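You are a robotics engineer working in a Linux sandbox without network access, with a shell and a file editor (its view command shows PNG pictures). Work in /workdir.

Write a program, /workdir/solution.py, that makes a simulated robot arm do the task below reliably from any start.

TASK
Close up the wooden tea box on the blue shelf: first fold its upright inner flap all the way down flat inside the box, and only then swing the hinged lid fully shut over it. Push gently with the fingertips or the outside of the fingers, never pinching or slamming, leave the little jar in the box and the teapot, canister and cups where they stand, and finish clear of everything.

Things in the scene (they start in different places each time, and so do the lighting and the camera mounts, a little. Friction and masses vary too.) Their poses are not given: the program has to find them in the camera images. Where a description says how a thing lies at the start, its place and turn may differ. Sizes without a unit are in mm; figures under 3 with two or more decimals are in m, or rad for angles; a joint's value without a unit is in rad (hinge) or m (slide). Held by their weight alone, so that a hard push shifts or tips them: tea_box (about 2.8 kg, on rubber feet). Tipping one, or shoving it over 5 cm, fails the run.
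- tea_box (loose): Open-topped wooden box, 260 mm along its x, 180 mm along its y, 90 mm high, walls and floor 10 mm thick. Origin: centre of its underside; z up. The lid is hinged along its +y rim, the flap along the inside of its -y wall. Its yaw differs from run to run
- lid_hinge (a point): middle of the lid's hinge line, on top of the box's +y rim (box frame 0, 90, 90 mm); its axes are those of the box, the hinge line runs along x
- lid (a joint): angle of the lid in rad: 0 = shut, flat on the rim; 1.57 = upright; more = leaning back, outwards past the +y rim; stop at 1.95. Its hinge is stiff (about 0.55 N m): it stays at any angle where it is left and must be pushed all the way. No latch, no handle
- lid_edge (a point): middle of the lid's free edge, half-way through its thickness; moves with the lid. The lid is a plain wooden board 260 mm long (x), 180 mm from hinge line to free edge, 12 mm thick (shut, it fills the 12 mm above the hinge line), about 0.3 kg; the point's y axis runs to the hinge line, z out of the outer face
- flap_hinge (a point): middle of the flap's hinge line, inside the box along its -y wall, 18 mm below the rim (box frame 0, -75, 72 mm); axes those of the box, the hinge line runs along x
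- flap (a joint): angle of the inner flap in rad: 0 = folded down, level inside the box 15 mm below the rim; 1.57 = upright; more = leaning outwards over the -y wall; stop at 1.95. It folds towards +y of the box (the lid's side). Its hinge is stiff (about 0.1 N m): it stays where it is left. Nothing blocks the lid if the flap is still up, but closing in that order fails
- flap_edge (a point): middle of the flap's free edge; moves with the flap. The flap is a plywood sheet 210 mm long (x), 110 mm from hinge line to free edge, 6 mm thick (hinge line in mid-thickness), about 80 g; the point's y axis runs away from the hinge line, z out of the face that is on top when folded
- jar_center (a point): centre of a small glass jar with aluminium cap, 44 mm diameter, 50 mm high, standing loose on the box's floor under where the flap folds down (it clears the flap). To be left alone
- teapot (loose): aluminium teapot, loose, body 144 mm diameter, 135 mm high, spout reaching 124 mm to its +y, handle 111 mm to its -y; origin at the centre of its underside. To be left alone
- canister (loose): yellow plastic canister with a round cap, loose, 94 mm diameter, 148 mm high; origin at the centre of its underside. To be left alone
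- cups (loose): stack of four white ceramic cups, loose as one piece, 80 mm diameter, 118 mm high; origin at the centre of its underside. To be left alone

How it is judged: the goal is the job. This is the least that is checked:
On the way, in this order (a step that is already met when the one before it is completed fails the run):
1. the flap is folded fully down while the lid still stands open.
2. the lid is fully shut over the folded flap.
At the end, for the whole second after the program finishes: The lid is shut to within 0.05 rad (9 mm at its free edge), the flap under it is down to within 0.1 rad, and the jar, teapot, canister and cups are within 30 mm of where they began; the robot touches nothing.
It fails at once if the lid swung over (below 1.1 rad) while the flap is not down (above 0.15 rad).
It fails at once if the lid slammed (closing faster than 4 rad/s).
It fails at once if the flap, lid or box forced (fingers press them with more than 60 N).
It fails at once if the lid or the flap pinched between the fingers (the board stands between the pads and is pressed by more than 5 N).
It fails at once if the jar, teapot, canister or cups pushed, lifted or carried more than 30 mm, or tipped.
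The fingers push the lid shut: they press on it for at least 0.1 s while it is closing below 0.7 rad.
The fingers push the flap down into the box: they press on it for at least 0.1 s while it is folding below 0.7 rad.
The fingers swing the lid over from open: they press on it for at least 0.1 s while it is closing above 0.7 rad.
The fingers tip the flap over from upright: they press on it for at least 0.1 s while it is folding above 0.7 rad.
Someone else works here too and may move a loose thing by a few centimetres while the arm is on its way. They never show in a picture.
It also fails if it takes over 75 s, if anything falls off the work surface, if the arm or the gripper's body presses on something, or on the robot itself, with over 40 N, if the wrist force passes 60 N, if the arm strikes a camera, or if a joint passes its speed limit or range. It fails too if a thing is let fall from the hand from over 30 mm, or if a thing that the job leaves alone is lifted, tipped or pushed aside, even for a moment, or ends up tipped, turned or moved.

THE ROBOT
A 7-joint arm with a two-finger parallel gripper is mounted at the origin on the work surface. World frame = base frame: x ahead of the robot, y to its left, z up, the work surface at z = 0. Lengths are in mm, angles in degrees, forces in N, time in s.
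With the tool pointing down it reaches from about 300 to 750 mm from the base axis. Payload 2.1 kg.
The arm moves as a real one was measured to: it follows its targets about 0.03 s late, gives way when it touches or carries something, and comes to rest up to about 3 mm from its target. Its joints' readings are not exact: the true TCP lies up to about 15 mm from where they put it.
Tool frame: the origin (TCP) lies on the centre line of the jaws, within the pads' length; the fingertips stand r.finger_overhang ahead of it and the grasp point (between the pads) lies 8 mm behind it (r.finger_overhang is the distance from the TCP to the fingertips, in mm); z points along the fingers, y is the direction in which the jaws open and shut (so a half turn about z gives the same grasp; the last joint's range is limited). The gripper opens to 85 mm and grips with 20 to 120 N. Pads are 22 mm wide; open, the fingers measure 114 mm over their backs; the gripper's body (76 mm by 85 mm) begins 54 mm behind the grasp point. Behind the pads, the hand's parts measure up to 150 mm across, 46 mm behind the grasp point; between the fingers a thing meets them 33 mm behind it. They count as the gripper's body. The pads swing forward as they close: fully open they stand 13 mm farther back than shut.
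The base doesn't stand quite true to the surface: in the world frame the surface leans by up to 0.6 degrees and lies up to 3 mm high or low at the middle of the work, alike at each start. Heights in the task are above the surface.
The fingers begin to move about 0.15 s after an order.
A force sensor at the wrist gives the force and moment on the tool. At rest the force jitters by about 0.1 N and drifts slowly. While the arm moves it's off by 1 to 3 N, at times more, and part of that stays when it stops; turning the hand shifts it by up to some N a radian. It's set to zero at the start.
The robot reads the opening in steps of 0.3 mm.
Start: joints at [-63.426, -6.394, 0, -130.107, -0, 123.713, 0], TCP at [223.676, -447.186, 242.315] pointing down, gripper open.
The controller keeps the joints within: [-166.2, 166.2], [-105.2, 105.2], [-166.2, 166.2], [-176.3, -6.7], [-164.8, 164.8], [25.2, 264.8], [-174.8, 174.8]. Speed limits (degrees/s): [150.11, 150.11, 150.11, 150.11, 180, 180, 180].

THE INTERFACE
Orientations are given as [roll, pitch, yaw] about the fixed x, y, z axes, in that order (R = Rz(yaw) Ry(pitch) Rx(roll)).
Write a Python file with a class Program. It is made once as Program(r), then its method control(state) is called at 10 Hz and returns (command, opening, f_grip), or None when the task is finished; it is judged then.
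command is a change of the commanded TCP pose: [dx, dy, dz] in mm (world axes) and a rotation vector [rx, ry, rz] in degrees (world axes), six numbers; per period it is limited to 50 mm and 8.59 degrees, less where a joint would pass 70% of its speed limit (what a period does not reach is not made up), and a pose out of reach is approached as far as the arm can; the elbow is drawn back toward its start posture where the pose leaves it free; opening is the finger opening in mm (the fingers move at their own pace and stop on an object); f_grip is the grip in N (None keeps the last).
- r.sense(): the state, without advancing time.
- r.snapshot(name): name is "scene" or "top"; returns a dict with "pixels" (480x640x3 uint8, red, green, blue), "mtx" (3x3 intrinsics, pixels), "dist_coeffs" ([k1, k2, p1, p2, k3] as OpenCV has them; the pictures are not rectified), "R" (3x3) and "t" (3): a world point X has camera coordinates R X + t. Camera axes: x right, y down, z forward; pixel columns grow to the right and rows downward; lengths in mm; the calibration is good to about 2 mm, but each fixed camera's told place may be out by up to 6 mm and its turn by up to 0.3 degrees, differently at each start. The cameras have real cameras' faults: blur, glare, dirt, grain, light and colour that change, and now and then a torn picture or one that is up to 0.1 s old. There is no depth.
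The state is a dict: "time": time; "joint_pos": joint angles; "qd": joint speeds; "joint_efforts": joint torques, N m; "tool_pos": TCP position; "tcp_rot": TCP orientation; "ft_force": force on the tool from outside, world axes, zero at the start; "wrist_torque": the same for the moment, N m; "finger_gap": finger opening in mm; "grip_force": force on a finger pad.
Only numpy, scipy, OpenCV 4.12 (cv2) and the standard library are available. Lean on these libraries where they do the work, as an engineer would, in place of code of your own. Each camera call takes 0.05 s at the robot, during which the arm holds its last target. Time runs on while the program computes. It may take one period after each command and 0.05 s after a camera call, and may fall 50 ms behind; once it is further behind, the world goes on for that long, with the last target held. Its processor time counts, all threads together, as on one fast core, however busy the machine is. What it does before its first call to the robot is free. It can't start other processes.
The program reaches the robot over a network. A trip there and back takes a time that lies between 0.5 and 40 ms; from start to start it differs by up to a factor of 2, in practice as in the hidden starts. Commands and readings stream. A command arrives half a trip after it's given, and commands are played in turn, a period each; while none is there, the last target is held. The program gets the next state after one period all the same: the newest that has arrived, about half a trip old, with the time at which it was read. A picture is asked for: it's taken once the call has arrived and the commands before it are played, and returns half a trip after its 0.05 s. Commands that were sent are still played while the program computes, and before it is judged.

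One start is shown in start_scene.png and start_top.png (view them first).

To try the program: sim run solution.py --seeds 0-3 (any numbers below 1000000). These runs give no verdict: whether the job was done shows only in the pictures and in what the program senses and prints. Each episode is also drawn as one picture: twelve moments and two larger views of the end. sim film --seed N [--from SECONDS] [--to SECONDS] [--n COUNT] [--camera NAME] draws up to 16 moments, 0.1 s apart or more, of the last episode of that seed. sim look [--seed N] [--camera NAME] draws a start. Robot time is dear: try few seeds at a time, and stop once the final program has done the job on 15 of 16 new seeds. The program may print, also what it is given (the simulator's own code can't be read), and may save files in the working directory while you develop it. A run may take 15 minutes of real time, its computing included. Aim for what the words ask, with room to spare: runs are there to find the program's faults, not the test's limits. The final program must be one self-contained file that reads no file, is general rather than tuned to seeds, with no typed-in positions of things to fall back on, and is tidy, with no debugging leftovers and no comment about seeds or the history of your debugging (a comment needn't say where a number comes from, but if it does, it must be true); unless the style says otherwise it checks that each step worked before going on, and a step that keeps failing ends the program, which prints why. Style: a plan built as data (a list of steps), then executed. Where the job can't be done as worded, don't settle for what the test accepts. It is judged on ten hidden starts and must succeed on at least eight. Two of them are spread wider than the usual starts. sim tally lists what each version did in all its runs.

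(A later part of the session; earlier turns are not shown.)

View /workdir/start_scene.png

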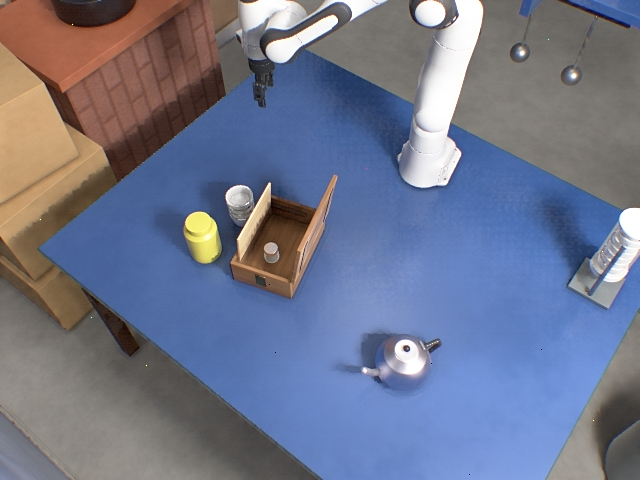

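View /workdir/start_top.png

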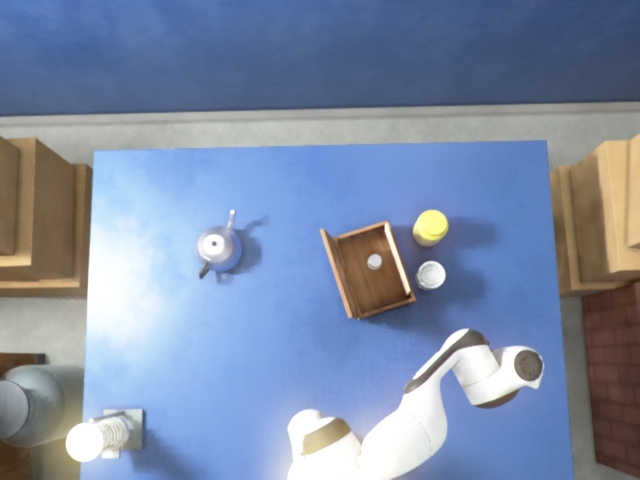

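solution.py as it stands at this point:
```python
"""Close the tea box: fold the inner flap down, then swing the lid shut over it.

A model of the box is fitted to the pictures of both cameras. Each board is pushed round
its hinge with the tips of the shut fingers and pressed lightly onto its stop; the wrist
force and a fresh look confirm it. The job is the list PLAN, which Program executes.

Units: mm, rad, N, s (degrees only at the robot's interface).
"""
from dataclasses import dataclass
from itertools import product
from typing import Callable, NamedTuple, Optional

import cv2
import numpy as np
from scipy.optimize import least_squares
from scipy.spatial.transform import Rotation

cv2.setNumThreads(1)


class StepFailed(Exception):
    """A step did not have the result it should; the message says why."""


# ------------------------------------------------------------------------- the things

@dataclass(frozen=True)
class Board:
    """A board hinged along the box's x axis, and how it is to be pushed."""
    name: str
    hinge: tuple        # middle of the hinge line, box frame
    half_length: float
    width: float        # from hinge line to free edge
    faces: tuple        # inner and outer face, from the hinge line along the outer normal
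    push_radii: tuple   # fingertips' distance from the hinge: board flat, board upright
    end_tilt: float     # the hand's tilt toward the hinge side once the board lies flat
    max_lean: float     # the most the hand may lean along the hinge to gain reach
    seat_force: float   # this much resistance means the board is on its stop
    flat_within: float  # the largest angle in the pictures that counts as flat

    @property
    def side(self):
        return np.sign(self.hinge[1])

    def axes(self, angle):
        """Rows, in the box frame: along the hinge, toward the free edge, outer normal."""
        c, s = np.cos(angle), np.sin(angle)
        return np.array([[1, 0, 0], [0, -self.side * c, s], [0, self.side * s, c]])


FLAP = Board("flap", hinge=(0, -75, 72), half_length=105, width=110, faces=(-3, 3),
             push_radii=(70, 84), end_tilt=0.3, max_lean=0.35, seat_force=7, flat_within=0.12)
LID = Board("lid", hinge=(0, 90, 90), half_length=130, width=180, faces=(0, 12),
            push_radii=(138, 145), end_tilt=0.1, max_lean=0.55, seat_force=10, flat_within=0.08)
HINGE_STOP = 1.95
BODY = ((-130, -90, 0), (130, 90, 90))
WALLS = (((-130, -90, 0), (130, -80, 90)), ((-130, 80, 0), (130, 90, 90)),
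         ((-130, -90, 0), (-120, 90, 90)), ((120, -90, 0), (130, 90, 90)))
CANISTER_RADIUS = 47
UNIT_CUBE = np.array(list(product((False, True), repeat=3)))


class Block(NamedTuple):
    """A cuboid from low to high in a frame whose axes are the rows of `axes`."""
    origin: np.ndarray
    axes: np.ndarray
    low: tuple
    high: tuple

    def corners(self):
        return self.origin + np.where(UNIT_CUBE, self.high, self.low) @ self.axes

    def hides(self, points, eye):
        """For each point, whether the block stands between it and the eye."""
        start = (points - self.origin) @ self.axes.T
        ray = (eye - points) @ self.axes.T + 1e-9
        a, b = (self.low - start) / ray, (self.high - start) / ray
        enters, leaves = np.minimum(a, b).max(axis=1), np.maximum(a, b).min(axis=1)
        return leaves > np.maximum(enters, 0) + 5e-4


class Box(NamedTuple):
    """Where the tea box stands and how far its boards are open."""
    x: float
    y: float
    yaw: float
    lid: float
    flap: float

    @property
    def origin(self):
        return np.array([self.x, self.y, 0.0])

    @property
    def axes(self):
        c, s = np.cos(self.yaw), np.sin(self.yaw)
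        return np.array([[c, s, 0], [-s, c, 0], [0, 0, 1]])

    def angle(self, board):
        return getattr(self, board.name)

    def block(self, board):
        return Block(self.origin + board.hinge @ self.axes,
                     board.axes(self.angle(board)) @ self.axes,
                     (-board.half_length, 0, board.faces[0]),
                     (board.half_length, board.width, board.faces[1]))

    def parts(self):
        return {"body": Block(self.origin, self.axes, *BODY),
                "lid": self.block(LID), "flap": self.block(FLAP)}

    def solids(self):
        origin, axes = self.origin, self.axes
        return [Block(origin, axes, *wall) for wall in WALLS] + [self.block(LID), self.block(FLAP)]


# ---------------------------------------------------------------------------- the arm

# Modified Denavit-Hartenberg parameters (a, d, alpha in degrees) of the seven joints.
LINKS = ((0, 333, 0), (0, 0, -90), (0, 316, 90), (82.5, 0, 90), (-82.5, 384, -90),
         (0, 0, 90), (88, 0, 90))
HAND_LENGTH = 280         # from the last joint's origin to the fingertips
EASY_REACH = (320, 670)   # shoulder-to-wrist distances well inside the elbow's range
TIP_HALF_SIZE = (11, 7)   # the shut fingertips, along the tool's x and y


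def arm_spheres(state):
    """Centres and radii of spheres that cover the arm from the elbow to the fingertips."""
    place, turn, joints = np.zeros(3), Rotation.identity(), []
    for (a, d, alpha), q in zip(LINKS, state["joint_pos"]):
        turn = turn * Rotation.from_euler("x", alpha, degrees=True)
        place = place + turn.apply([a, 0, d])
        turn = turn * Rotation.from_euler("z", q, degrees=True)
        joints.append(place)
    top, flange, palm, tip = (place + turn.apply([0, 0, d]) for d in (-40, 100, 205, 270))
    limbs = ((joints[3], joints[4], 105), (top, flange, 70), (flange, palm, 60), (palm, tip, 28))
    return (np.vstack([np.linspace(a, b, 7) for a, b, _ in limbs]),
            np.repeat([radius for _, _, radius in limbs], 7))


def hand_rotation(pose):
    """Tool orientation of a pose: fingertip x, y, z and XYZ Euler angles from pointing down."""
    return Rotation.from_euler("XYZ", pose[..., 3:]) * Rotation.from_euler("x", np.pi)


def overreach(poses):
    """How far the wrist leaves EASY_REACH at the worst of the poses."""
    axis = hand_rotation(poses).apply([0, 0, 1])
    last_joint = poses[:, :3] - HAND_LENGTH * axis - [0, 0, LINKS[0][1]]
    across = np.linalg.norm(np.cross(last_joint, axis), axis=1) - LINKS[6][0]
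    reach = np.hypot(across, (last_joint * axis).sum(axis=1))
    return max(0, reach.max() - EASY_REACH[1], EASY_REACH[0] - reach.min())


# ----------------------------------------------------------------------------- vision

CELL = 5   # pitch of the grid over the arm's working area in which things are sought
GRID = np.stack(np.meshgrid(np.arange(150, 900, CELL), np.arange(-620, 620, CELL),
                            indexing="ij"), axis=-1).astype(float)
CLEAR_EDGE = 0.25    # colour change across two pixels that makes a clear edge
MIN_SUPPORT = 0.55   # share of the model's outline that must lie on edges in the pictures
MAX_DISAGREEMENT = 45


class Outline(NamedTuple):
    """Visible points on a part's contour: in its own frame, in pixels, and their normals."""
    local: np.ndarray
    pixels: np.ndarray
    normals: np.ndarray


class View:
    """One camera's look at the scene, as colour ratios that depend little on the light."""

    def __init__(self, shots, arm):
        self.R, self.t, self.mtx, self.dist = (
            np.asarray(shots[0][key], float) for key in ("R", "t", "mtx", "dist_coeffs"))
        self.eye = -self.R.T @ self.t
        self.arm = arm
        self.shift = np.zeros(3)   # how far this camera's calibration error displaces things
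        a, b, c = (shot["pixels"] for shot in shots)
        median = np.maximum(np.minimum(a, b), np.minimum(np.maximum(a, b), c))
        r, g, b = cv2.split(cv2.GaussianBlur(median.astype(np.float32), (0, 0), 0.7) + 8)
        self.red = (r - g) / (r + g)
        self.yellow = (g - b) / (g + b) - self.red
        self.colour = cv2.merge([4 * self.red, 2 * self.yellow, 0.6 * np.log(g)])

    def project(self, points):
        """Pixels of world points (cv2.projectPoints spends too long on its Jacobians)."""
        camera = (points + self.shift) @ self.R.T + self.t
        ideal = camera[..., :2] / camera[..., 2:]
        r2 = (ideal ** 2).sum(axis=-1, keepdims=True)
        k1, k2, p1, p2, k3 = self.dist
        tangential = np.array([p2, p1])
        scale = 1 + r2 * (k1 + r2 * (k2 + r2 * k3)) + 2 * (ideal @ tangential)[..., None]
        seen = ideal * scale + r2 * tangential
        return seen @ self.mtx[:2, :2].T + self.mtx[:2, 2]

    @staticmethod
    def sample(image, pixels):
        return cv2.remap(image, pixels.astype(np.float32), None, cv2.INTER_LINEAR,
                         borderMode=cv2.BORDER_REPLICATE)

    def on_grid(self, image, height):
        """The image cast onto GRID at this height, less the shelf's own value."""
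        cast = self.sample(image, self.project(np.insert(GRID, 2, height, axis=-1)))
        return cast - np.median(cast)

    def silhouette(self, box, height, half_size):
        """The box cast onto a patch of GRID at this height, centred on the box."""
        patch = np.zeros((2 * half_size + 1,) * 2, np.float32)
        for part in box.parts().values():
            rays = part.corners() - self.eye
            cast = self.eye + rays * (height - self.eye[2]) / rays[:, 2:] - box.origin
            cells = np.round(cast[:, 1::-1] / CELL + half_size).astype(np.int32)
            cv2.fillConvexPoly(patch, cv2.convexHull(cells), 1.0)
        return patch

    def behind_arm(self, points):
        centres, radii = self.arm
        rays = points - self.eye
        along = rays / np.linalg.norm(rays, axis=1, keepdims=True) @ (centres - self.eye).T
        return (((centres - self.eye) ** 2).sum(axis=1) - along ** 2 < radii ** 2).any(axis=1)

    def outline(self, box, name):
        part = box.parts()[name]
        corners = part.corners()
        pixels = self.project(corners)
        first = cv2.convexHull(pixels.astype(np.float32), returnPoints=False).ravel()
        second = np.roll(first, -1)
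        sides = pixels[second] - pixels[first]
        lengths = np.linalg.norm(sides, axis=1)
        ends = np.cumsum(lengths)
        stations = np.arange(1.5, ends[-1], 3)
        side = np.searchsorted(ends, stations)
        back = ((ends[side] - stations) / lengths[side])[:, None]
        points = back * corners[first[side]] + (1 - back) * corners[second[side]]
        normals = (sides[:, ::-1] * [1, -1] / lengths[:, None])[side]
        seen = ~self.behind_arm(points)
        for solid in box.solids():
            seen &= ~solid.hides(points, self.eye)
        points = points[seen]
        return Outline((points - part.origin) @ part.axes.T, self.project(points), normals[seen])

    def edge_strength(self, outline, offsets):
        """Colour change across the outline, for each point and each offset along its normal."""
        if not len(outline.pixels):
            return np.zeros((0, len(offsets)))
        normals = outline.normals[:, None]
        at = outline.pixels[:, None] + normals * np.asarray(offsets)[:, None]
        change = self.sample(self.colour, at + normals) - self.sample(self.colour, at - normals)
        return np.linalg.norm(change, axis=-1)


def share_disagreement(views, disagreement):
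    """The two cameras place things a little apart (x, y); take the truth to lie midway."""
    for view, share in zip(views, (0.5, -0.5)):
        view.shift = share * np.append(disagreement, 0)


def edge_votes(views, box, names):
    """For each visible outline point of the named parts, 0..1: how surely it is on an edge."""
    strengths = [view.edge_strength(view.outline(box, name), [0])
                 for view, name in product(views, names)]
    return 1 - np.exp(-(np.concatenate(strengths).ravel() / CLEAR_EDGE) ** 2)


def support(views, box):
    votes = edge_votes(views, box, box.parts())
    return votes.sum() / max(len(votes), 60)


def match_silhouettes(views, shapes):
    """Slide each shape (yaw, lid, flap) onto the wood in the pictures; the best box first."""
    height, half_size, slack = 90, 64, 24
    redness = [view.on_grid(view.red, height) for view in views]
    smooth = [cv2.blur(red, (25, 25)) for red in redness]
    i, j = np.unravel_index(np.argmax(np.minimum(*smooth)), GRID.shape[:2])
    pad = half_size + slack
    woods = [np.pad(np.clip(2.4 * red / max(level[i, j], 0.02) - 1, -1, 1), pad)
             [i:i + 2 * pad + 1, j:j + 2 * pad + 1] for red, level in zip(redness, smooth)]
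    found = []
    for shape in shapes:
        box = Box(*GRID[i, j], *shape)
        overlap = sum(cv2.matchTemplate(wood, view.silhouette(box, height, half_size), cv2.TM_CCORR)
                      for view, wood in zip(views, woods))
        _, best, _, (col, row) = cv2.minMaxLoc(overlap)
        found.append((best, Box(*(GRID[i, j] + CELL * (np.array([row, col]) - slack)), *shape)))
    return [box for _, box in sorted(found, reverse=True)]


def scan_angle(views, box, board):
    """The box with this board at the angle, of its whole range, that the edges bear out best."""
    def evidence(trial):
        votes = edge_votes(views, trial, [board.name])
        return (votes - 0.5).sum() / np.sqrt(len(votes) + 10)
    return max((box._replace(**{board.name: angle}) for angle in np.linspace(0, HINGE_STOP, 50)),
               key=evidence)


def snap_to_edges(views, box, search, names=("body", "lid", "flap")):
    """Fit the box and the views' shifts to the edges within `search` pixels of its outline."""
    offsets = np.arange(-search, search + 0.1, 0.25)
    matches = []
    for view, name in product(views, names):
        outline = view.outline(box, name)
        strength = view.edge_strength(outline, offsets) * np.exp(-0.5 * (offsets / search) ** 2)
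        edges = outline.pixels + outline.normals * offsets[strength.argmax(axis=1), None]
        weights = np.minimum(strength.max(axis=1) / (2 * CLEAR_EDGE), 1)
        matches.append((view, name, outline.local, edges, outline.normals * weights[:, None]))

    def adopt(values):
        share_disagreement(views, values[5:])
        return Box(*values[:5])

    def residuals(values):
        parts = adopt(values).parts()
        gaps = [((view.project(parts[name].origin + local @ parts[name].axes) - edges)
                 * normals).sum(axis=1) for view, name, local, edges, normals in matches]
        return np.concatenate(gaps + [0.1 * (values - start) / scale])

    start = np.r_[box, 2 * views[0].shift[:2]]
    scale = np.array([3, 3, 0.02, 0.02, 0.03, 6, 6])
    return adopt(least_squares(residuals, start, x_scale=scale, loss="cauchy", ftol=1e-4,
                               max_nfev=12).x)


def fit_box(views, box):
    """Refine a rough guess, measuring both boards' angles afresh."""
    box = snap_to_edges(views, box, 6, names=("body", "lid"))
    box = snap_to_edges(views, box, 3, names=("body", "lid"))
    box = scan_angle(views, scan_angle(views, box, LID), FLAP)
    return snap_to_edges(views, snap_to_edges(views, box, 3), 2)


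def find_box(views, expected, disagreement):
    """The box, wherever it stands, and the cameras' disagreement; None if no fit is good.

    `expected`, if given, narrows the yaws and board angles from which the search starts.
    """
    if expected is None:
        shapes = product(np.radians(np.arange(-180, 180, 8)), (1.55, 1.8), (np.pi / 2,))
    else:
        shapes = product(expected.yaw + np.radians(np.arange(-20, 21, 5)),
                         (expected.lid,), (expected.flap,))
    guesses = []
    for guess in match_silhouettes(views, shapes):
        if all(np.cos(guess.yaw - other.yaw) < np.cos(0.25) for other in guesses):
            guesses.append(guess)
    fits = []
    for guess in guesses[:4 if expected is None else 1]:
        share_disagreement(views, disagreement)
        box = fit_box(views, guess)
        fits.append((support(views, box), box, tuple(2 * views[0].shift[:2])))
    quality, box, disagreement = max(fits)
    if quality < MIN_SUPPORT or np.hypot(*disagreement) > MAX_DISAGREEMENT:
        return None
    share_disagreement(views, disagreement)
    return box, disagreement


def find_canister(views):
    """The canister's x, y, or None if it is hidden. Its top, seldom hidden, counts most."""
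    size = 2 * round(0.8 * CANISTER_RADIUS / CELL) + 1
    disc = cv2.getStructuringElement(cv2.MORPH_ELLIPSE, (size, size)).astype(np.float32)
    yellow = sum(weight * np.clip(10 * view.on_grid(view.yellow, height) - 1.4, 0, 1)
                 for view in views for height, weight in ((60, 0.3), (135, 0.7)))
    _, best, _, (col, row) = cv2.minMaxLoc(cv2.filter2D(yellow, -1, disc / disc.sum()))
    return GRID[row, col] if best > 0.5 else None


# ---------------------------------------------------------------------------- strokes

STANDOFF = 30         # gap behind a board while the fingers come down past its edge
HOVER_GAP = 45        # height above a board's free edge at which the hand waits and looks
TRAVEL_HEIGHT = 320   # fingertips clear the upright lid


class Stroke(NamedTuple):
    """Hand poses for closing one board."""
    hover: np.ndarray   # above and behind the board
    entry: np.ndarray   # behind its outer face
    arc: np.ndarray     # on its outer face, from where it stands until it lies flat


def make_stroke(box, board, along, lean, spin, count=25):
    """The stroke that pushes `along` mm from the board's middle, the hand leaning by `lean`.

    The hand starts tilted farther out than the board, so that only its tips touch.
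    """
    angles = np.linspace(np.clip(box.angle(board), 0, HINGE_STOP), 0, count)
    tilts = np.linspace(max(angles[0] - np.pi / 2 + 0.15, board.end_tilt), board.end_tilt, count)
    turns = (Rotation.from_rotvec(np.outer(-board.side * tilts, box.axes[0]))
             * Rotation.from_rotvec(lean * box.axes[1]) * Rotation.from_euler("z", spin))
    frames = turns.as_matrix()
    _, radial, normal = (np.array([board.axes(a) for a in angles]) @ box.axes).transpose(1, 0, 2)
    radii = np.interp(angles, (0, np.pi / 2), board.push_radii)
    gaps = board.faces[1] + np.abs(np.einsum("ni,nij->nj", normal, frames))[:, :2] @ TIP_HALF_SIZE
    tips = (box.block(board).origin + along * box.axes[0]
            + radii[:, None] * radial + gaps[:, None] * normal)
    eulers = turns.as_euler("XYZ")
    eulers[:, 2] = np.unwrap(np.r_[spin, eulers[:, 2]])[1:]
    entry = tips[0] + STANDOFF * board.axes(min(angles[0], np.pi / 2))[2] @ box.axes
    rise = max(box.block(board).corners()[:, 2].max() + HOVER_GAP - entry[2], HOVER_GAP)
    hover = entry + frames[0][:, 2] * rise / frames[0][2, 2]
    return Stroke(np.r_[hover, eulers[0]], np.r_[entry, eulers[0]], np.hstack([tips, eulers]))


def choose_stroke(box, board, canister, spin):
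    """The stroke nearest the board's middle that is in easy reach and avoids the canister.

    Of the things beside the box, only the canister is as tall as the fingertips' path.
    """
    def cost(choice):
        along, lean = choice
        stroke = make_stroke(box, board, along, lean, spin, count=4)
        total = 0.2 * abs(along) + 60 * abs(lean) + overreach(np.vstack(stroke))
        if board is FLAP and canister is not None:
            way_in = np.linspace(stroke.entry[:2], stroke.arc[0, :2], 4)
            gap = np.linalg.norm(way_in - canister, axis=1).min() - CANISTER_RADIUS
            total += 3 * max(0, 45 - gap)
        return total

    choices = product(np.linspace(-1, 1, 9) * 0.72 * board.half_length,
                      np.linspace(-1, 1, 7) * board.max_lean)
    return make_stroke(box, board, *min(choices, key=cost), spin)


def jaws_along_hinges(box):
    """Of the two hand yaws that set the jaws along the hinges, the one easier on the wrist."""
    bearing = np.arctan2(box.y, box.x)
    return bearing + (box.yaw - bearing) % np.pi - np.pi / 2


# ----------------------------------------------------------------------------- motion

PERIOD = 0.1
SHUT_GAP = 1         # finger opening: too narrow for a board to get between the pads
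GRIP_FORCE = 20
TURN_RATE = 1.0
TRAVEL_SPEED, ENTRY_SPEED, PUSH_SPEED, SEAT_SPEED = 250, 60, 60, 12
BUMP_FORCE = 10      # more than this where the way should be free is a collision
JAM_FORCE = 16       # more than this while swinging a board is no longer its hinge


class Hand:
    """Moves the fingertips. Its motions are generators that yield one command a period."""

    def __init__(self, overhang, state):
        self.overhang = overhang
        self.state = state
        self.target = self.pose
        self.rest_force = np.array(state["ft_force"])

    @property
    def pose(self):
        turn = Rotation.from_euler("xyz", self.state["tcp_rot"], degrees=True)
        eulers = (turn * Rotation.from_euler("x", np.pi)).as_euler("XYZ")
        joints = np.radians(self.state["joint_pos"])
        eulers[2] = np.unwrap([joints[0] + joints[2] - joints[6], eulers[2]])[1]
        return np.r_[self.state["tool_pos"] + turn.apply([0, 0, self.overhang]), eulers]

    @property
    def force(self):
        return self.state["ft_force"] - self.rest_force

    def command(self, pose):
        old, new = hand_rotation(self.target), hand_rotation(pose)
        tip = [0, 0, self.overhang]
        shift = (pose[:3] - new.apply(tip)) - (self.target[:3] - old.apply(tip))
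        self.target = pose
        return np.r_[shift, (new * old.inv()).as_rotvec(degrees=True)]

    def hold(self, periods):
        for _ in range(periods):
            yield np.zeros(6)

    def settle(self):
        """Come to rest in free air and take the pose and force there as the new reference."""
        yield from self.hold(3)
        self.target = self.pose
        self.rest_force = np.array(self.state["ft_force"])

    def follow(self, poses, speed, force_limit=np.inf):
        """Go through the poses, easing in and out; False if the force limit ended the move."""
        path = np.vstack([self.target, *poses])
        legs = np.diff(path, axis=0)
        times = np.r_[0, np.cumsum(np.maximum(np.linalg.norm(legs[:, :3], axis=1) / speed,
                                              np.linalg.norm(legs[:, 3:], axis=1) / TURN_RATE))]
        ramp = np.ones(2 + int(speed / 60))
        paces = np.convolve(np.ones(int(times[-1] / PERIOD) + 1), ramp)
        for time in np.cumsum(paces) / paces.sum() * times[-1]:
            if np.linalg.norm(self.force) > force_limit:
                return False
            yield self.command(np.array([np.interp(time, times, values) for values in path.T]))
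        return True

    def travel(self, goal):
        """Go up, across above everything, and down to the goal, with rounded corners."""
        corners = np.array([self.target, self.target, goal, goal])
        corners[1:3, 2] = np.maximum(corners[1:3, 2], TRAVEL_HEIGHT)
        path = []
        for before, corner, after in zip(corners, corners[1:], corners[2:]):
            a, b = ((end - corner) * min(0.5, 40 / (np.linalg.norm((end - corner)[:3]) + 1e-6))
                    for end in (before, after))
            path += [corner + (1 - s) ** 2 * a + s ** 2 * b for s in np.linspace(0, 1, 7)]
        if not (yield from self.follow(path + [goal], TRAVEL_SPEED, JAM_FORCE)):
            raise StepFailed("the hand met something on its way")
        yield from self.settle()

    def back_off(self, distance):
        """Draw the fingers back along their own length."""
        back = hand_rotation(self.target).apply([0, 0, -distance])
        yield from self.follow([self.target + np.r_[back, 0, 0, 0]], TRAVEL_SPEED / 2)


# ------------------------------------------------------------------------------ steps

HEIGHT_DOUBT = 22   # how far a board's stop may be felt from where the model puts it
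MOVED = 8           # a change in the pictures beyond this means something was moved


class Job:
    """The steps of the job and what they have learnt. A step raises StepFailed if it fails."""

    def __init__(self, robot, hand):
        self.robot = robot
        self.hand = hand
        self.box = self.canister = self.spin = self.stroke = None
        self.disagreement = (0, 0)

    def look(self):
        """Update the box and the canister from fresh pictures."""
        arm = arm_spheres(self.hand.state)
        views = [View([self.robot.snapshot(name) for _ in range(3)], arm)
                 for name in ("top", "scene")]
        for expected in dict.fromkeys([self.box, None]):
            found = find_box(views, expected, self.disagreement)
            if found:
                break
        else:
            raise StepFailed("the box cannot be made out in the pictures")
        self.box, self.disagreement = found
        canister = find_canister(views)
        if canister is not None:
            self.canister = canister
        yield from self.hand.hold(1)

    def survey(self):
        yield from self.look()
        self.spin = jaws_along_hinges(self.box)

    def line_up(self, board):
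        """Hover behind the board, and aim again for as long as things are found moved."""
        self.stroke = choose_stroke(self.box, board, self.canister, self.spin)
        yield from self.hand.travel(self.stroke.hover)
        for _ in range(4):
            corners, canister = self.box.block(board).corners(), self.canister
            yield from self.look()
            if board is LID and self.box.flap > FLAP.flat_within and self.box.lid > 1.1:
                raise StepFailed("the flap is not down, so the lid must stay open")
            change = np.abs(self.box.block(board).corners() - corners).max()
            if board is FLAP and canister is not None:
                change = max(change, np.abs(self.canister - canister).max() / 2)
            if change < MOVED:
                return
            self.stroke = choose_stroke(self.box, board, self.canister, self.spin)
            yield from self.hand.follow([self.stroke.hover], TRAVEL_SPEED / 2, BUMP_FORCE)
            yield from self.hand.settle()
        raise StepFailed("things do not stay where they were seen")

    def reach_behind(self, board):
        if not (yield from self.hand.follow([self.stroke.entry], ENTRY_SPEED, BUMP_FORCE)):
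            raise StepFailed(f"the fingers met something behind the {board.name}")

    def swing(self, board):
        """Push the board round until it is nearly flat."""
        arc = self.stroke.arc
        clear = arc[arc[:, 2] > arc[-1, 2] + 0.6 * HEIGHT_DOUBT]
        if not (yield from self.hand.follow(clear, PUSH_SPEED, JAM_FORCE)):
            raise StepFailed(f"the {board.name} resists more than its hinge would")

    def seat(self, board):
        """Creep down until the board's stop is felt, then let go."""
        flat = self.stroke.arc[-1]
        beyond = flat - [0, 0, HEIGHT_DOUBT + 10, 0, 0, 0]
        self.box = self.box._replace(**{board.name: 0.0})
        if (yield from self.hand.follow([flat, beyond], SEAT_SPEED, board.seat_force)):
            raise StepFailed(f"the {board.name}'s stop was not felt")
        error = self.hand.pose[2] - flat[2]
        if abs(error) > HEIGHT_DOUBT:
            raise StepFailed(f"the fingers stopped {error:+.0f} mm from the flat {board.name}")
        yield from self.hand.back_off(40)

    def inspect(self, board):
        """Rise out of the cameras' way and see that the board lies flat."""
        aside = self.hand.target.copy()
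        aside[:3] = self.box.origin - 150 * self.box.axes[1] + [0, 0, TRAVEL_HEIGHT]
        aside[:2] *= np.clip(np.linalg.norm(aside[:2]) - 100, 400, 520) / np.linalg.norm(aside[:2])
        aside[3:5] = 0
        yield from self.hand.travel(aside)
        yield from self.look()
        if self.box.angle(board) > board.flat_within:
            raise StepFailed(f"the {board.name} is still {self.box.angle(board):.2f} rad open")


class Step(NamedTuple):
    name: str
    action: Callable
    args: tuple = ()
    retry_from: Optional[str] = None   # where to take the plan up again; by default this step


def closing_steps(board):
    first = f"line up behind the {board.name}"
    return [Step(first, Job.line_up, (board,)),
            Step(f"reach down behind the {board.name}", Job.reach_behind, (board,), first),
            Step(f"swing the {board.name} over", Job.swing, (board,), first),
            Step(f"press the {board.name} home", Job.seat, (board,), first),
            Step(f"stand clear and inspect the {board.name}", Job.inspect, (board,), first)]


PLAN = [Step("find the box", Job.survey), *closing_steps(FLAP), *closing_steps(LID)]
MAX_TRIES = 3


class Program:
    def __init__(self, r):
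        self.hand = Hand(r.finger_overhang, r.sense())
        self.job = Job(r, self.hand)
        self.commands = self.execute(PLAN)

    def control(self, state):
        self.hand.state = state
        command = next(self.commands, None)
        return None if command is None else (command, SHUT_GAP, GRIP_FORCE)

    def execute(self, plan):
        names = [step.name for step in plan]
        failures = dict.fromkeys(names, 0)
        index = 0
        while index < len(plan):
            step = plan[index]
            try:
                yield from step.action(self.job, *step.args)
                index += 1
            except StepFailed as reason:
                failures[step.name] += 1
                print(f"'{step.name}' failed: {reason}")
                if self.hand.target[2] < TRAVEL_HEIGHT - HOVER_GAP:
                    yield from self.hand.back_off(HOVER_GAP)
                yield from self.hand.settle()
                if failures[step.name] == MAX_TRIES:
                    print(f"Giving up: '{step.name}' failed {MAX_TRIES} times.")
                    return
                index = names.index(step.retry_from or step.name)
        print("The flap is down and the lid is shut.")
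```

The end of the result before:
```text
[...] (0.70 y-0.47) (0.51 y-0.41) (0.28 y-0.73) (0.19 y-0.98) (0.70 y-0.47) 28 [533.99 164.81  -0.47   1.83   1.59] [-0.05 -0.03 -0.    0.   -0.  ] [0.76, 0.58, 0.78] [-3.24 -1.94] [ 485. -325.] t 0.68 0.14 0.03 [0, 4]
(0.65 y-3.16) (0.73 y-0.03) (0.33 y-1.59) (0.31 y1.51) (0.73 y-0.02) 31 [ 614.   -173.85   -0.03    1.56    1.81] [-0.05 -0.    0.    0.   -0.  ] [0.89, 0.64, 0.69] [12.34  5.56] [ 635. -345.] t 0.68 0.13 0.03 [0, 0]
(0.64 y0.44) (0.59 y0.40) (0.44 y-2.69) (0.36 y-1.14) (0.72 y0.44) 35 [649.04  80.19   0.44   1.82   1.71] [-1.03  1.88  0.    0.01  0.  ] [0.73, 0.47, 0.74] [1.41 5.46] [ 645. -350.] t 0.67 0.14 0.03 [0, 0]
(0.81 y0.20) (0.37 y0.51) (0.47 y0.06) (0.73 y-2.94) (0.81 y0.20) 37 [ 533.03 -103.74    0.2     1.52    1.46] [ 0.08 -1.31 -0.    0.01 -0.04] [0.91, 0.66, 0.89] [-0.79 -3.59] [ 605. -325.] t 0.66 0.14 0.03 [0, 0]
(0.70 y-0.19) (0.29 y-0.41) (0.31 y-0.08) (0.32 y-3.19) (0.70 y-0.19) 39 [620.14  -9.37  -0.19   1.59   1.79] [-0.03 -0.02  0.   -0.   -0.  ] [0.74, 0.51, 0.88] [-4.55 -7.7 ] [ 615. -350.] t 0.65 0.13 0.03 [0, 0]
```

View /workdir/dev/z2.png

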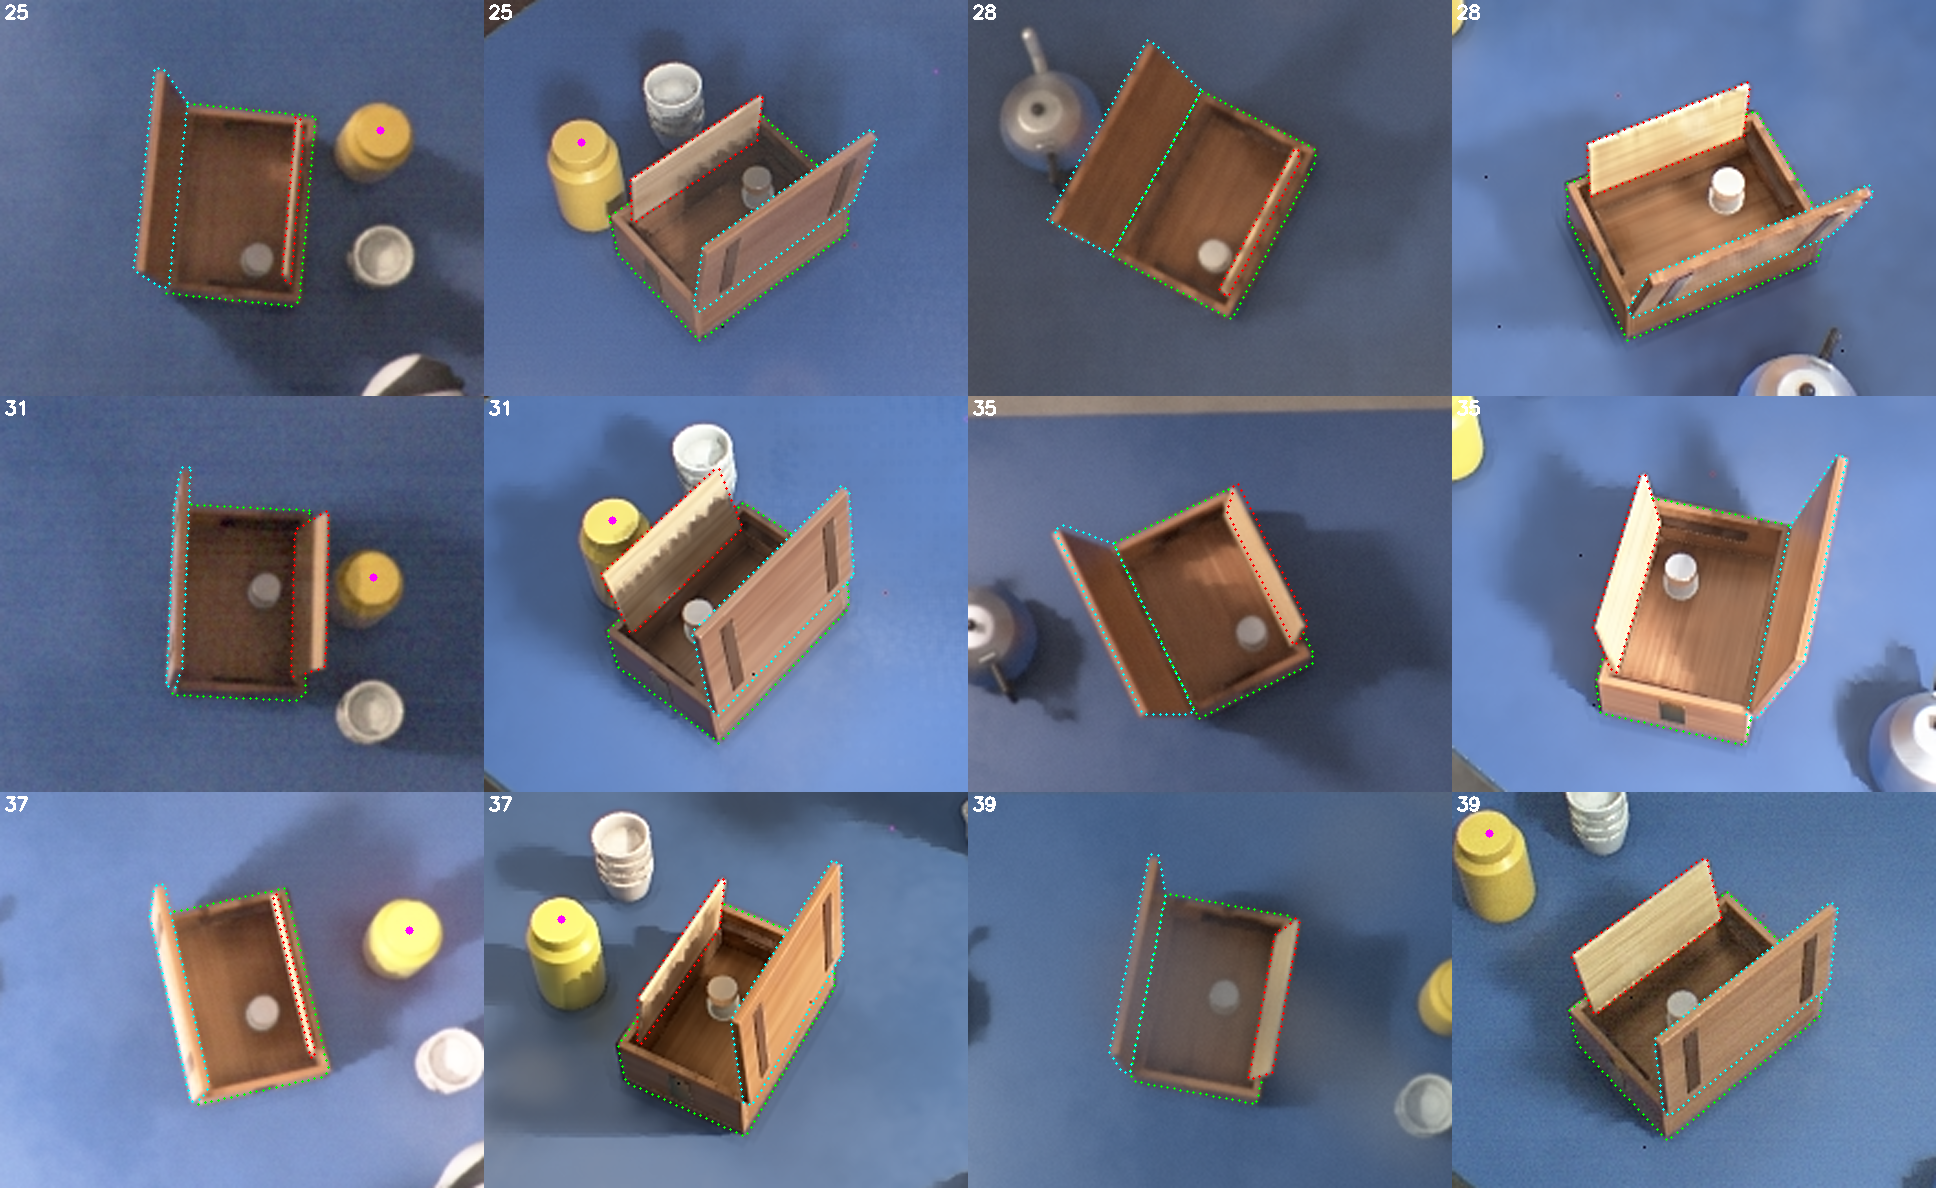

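```bash
cd /workdir; cat > dev/ed.py <<'E'
class F:
    def __init__(s,fn='/workdir/solution.py'): s.fn=fn; s.s=open(fn).read()
    def rep(s,a,b):
        assert s.s.count(a)==1,(s.s.count(a),a)
        s.s=s.s.replace(a,b)
    def between(s,a,b,new):
        i=s.s.index(a);j=s.s.index(b,i); s.s=s.s[:i]+new+s.s[j:]
    def save(s): open(s.fn,'w').write(s.s)
E
python3 - <<'E'
import sys;sys.path.insert(0,'dev')
from ed import F
f=F()
f.rep('''        points = points[seen]
''','''        if name in SAME_WOOD:
            rays = points - self.eye
            beyond = points + 0.3 * rays + 7 * normals @ self.R[:2]
            seen &= ~box.parts()[SAME_WOOD[name]].hides(beyond, self.eye)
        points = points[seen]
''')
f.rep('''MAX_DISAGREEMENT = 45
''','''MAX_DISAGREEMENT = 45
SAME_WOOD = {"body": "lid", "lid": "body"}   # one shows no contour against the other
''')
f.between("def scan_angle","def snap_to_edges",'''def scan_flap(views, box):
    """The box with its flap at the angle, of its whole range, that the edges bear out best."""
    def evidence(trial):
        votes = edge_votes(views, trial, ["flap"])
        return (votes - 0.5).sum() / np.sqrt(len(votes) + 10)
    return max((box._replace(flap=angle) for angle in np.linspace(0, HINGE_STOP, 50)), key=evidence)


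''')
f.between("def fit_box","def find_box",'''def fit_box(views, box):
    """Refine a rough guess. The flap's angle is measured afresh unless the lid covers it."""
    for search in (7, 5, 3):
        box = snap_to_edges(views, box, search, names=("body", "lid"))
    if box.lid < LID_OPEN:
        return box
    box = scan_flap(views, box)
    for search in (3, 2):
        box = snap_to_edges(views, box, search, names=("body", "lid", "flap"))
    return box


''')
f.rep('search, names=("body", "lid", "flap")):','search, names):')
f.rep("(1.55, 1.8)","(1.5, 1.68, 1.86)")
f.rep('''np.radians(np.arange(-20, 21, 5)),
                         (expected.lid,), (expected.flap,))''','''np.radians(np.arange(-21, 22, 7)),
                         (expected.lid, *np.linspace(0, HINGE_STOP, 13)), (expected.flap,))''')
f.rep("narrows the yaws and board angles from which","narrows the yaws from which")
f.rep("HINGE_STOP = 1.95\n","HINGE_STOP = 1.95\nLID_OPEN = 1.1   # below this angle the lid is over the flap\n")
f.rep("self.box.lid > 1.1","self.box.lid > LID_OPEN")
f.between("        for expected in dict.fromkeys","        self.box, self.disagreement = found",'''        found = find_box(views, self.box, self.disagreement)
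        if found is None:
            raise StepFailed("the box cannot be made out in the pictures")
''')
f.rep("guesses[:4 if expected is None else 1]","guesses[:4 if expected is None else 2]")
f.save()
E
OMP_NUM_THREADS=1 OPENBLAS_NUM_THREADS=1 python3 dev/off.py
```

View /workdir/dev/z.png

```text
(0.93 y-0.48) (0.93 y-0.49) (0.93 y-0.48) (0.41 y1.09) (0.93 y-0.48) (0.90 y-0.48) 0 [597.37  -8.09  -0.49   1.76   1.59] [-0.09 -0.    0.   -0.    0.  ] [0.94, 0.93, 0.91] [15.01 -0.21] [ 435. -355.] t 0.61 0.35 0.03 [0, 0]
(0.88 y0.45) (0.47 y-2.70) (0.85 y0.44) (0.57 y-2.65) (0.86 y0.44) (0.64 y0.39) 1 [562.93   7.33   0.45   1.66   1.59] [-1.49  3.42 -0.01 -0.03  0.03] [0.96, 0.96, 0.71] [-11.25   7.44] [ 665. -325.] t 0.59 0.29 0.03 [0, 0]
(0.81 y-0.47) (0.81 y-0.47) (0.78 y-0.47) (0.45 y2.67) (0.81 y-0.47) (0.57 y-0.42) 11 [604.74 -87.91  -0.47   1.55   1.8 ] [ 0.01  0.08 -0.   -0.   -0.  ] [0.85, 0.88, 0.73] [-5.39  2.74] [ 580. -395.] t 0.61 0.29 0.03 [0, 0]
(0.91 y-0.24) (0.91 y-0.24) (0.59 y2.90) (0.91 y-0.24) (0.91 y-0.24) (0.91 y-0.24) 13 [477.96  63.49  -0.24   1.52   1.77] [ 0.11  0.34 -0.   -0.    0.01] [0.91, 0.92, 0.91] [6.91 0.68] [ 450. -320.] t 0.59 0.34 0.03 [0, 0]
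(0.89 y0.36) (0.59 y-2.78) (0.75 y0.32) (0.89 y0.37) (0.89 y0.36) (0.86 y0.35) 14 [686.2   26.96   0.37   1.76   1.57] [-0.23 -0.03 -0.    0.   -0.  ] [0.91, 0.93, 0.82] [-5.26 -3.54] [ 480. -275.] t 0.60 0.35 0.03 [1, 0]
(0.81 y-0.42) (0.81 y-0.42) (0.59 y2.72) (0.59 y2.72) (0.81 y-0.42) (0.71 y-0.46) 18 [513.68  35.06  -0.42   1.65   1.6 ] [ 0.14  0.13  0.   -0.   -0.  ] [0.92, 0.74, 0.72] [-6.61 -9.18] [ 475. -300.] t 0.59 0.33 0.03 [0, 0]
(0.88 y-0.44) (0.88 y-0.44) (0.88 y-0.44) (0.22 y-1.50) (0.88 y-0.44) (0.32 y-0.17) 19 [532.45 164.93  -0.44   1.69   1.5 ] [-0.04 -0.04 -0.    0.   -0.  ] [0.87, 0.96, 0.85] [8.67 4.82] [ 655. -325.] t 0.57 0.34 0.03 [0, 2]
(0.87 y0.01) (0.62 y-3.13) (0.75 y0.01) (0.62 y3.15) (0.87 y0.01) (0.87 y0.01) 24 [ 586.62 -128.74    0.01    1.53    1.7 ] [-0.01 -0.02  0.    0.   -0.  ] [0.96, 0.95, 0.74] [-7.36 10.06] [ 420. -320.] t 0.57 0.34 0.03 [0, 0]
(0.86 y-0.13) (0.86 y-0.13) (0.55 y-3.28) (0.86 y-0.13) (0.86 y-0.13) (0.85 y-0.14) 25 [ 536.87 -200.48   -0.13    1.78    1.4 ] [ 0.01 -0.04 -0.    0.    0.  ] [0.88, 0.96, 0.77] [-0.19  1.17] [ 620. -385.] t 0.59 0.34 0.03 [0, 0]
(0.86 y-0.47) (0.86 y-0.47) (0.86 y-0.47) (0.37 y-2.04) (0.86 y-0.47) (0.33 y-0.29) 28 [534.25 165.08  -0.47   1.83   1.6 ] [-0.13 -0.04 -0.    0.   -0.  ] [0.89, 0.93, 0.79] [-3.14 -1.75] [ 485. -325.] t 0.60 0.35 0.03 [0, 4]
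(0.59 y-3.16) (0.82 y-0.03) (0.40 y-1.59) (0.36 y1.52) (0.82 y-0.03) (0.82 y-0.03) 31 [ 614.02 -173.85   -0.03    1.56    1.81] [-0.01  0.06  0.   -0.    0.  ] [0.89, 0.94, 0.69] [12.21  5.86] [ 635. -345.] t 0.60 0.34 0.03 [0, 0]
(0.76 y0.44) (0.52 y-2.69) (0.89 y0.44) (0.46 y-1.12) (0.92 y0.45) (0.35 y0.25) 35 [647.95  82.16   0.44   1.83   1.72] [-0.53  1.26  0.01 -0.    0.01] [0.9, 0.91, 0.9] [0.35 8.71] [ 645. -350.] t 0.61 0.34 0.03 [0, 0]
(0.90 y0.20) (0.89 y0.20) (0.89 y0.20) (0.60 y-2.94) (0.90 y0.20) (0.38 y0.50) 37 [ 533.17 -104.04    0.2     1.52    1.45] [ 0.22 -1.09 -0.    0.01 -0.03] [0.91, 0.88, 0.89] [-1.15 -3.18] [ 605. -325.] t 0.58 0.34 0.03 [0, 0]
(0.89 y-0.19) (0.89 y-0.19) (0.89 y-0.20) (0.55 y-3.33) (0.89 y-0.19) (0.47 y-0.10) 39 [620.19  -9.47  -0.19   1.59   1.78] [ 0.11  0.11 -0.   -0.    0.  ] [0.91, 0.89, 0.88] [-4.8  -7.67] [ 615. -350.] t 0.60 0.29 0.03 [0, 0]
```

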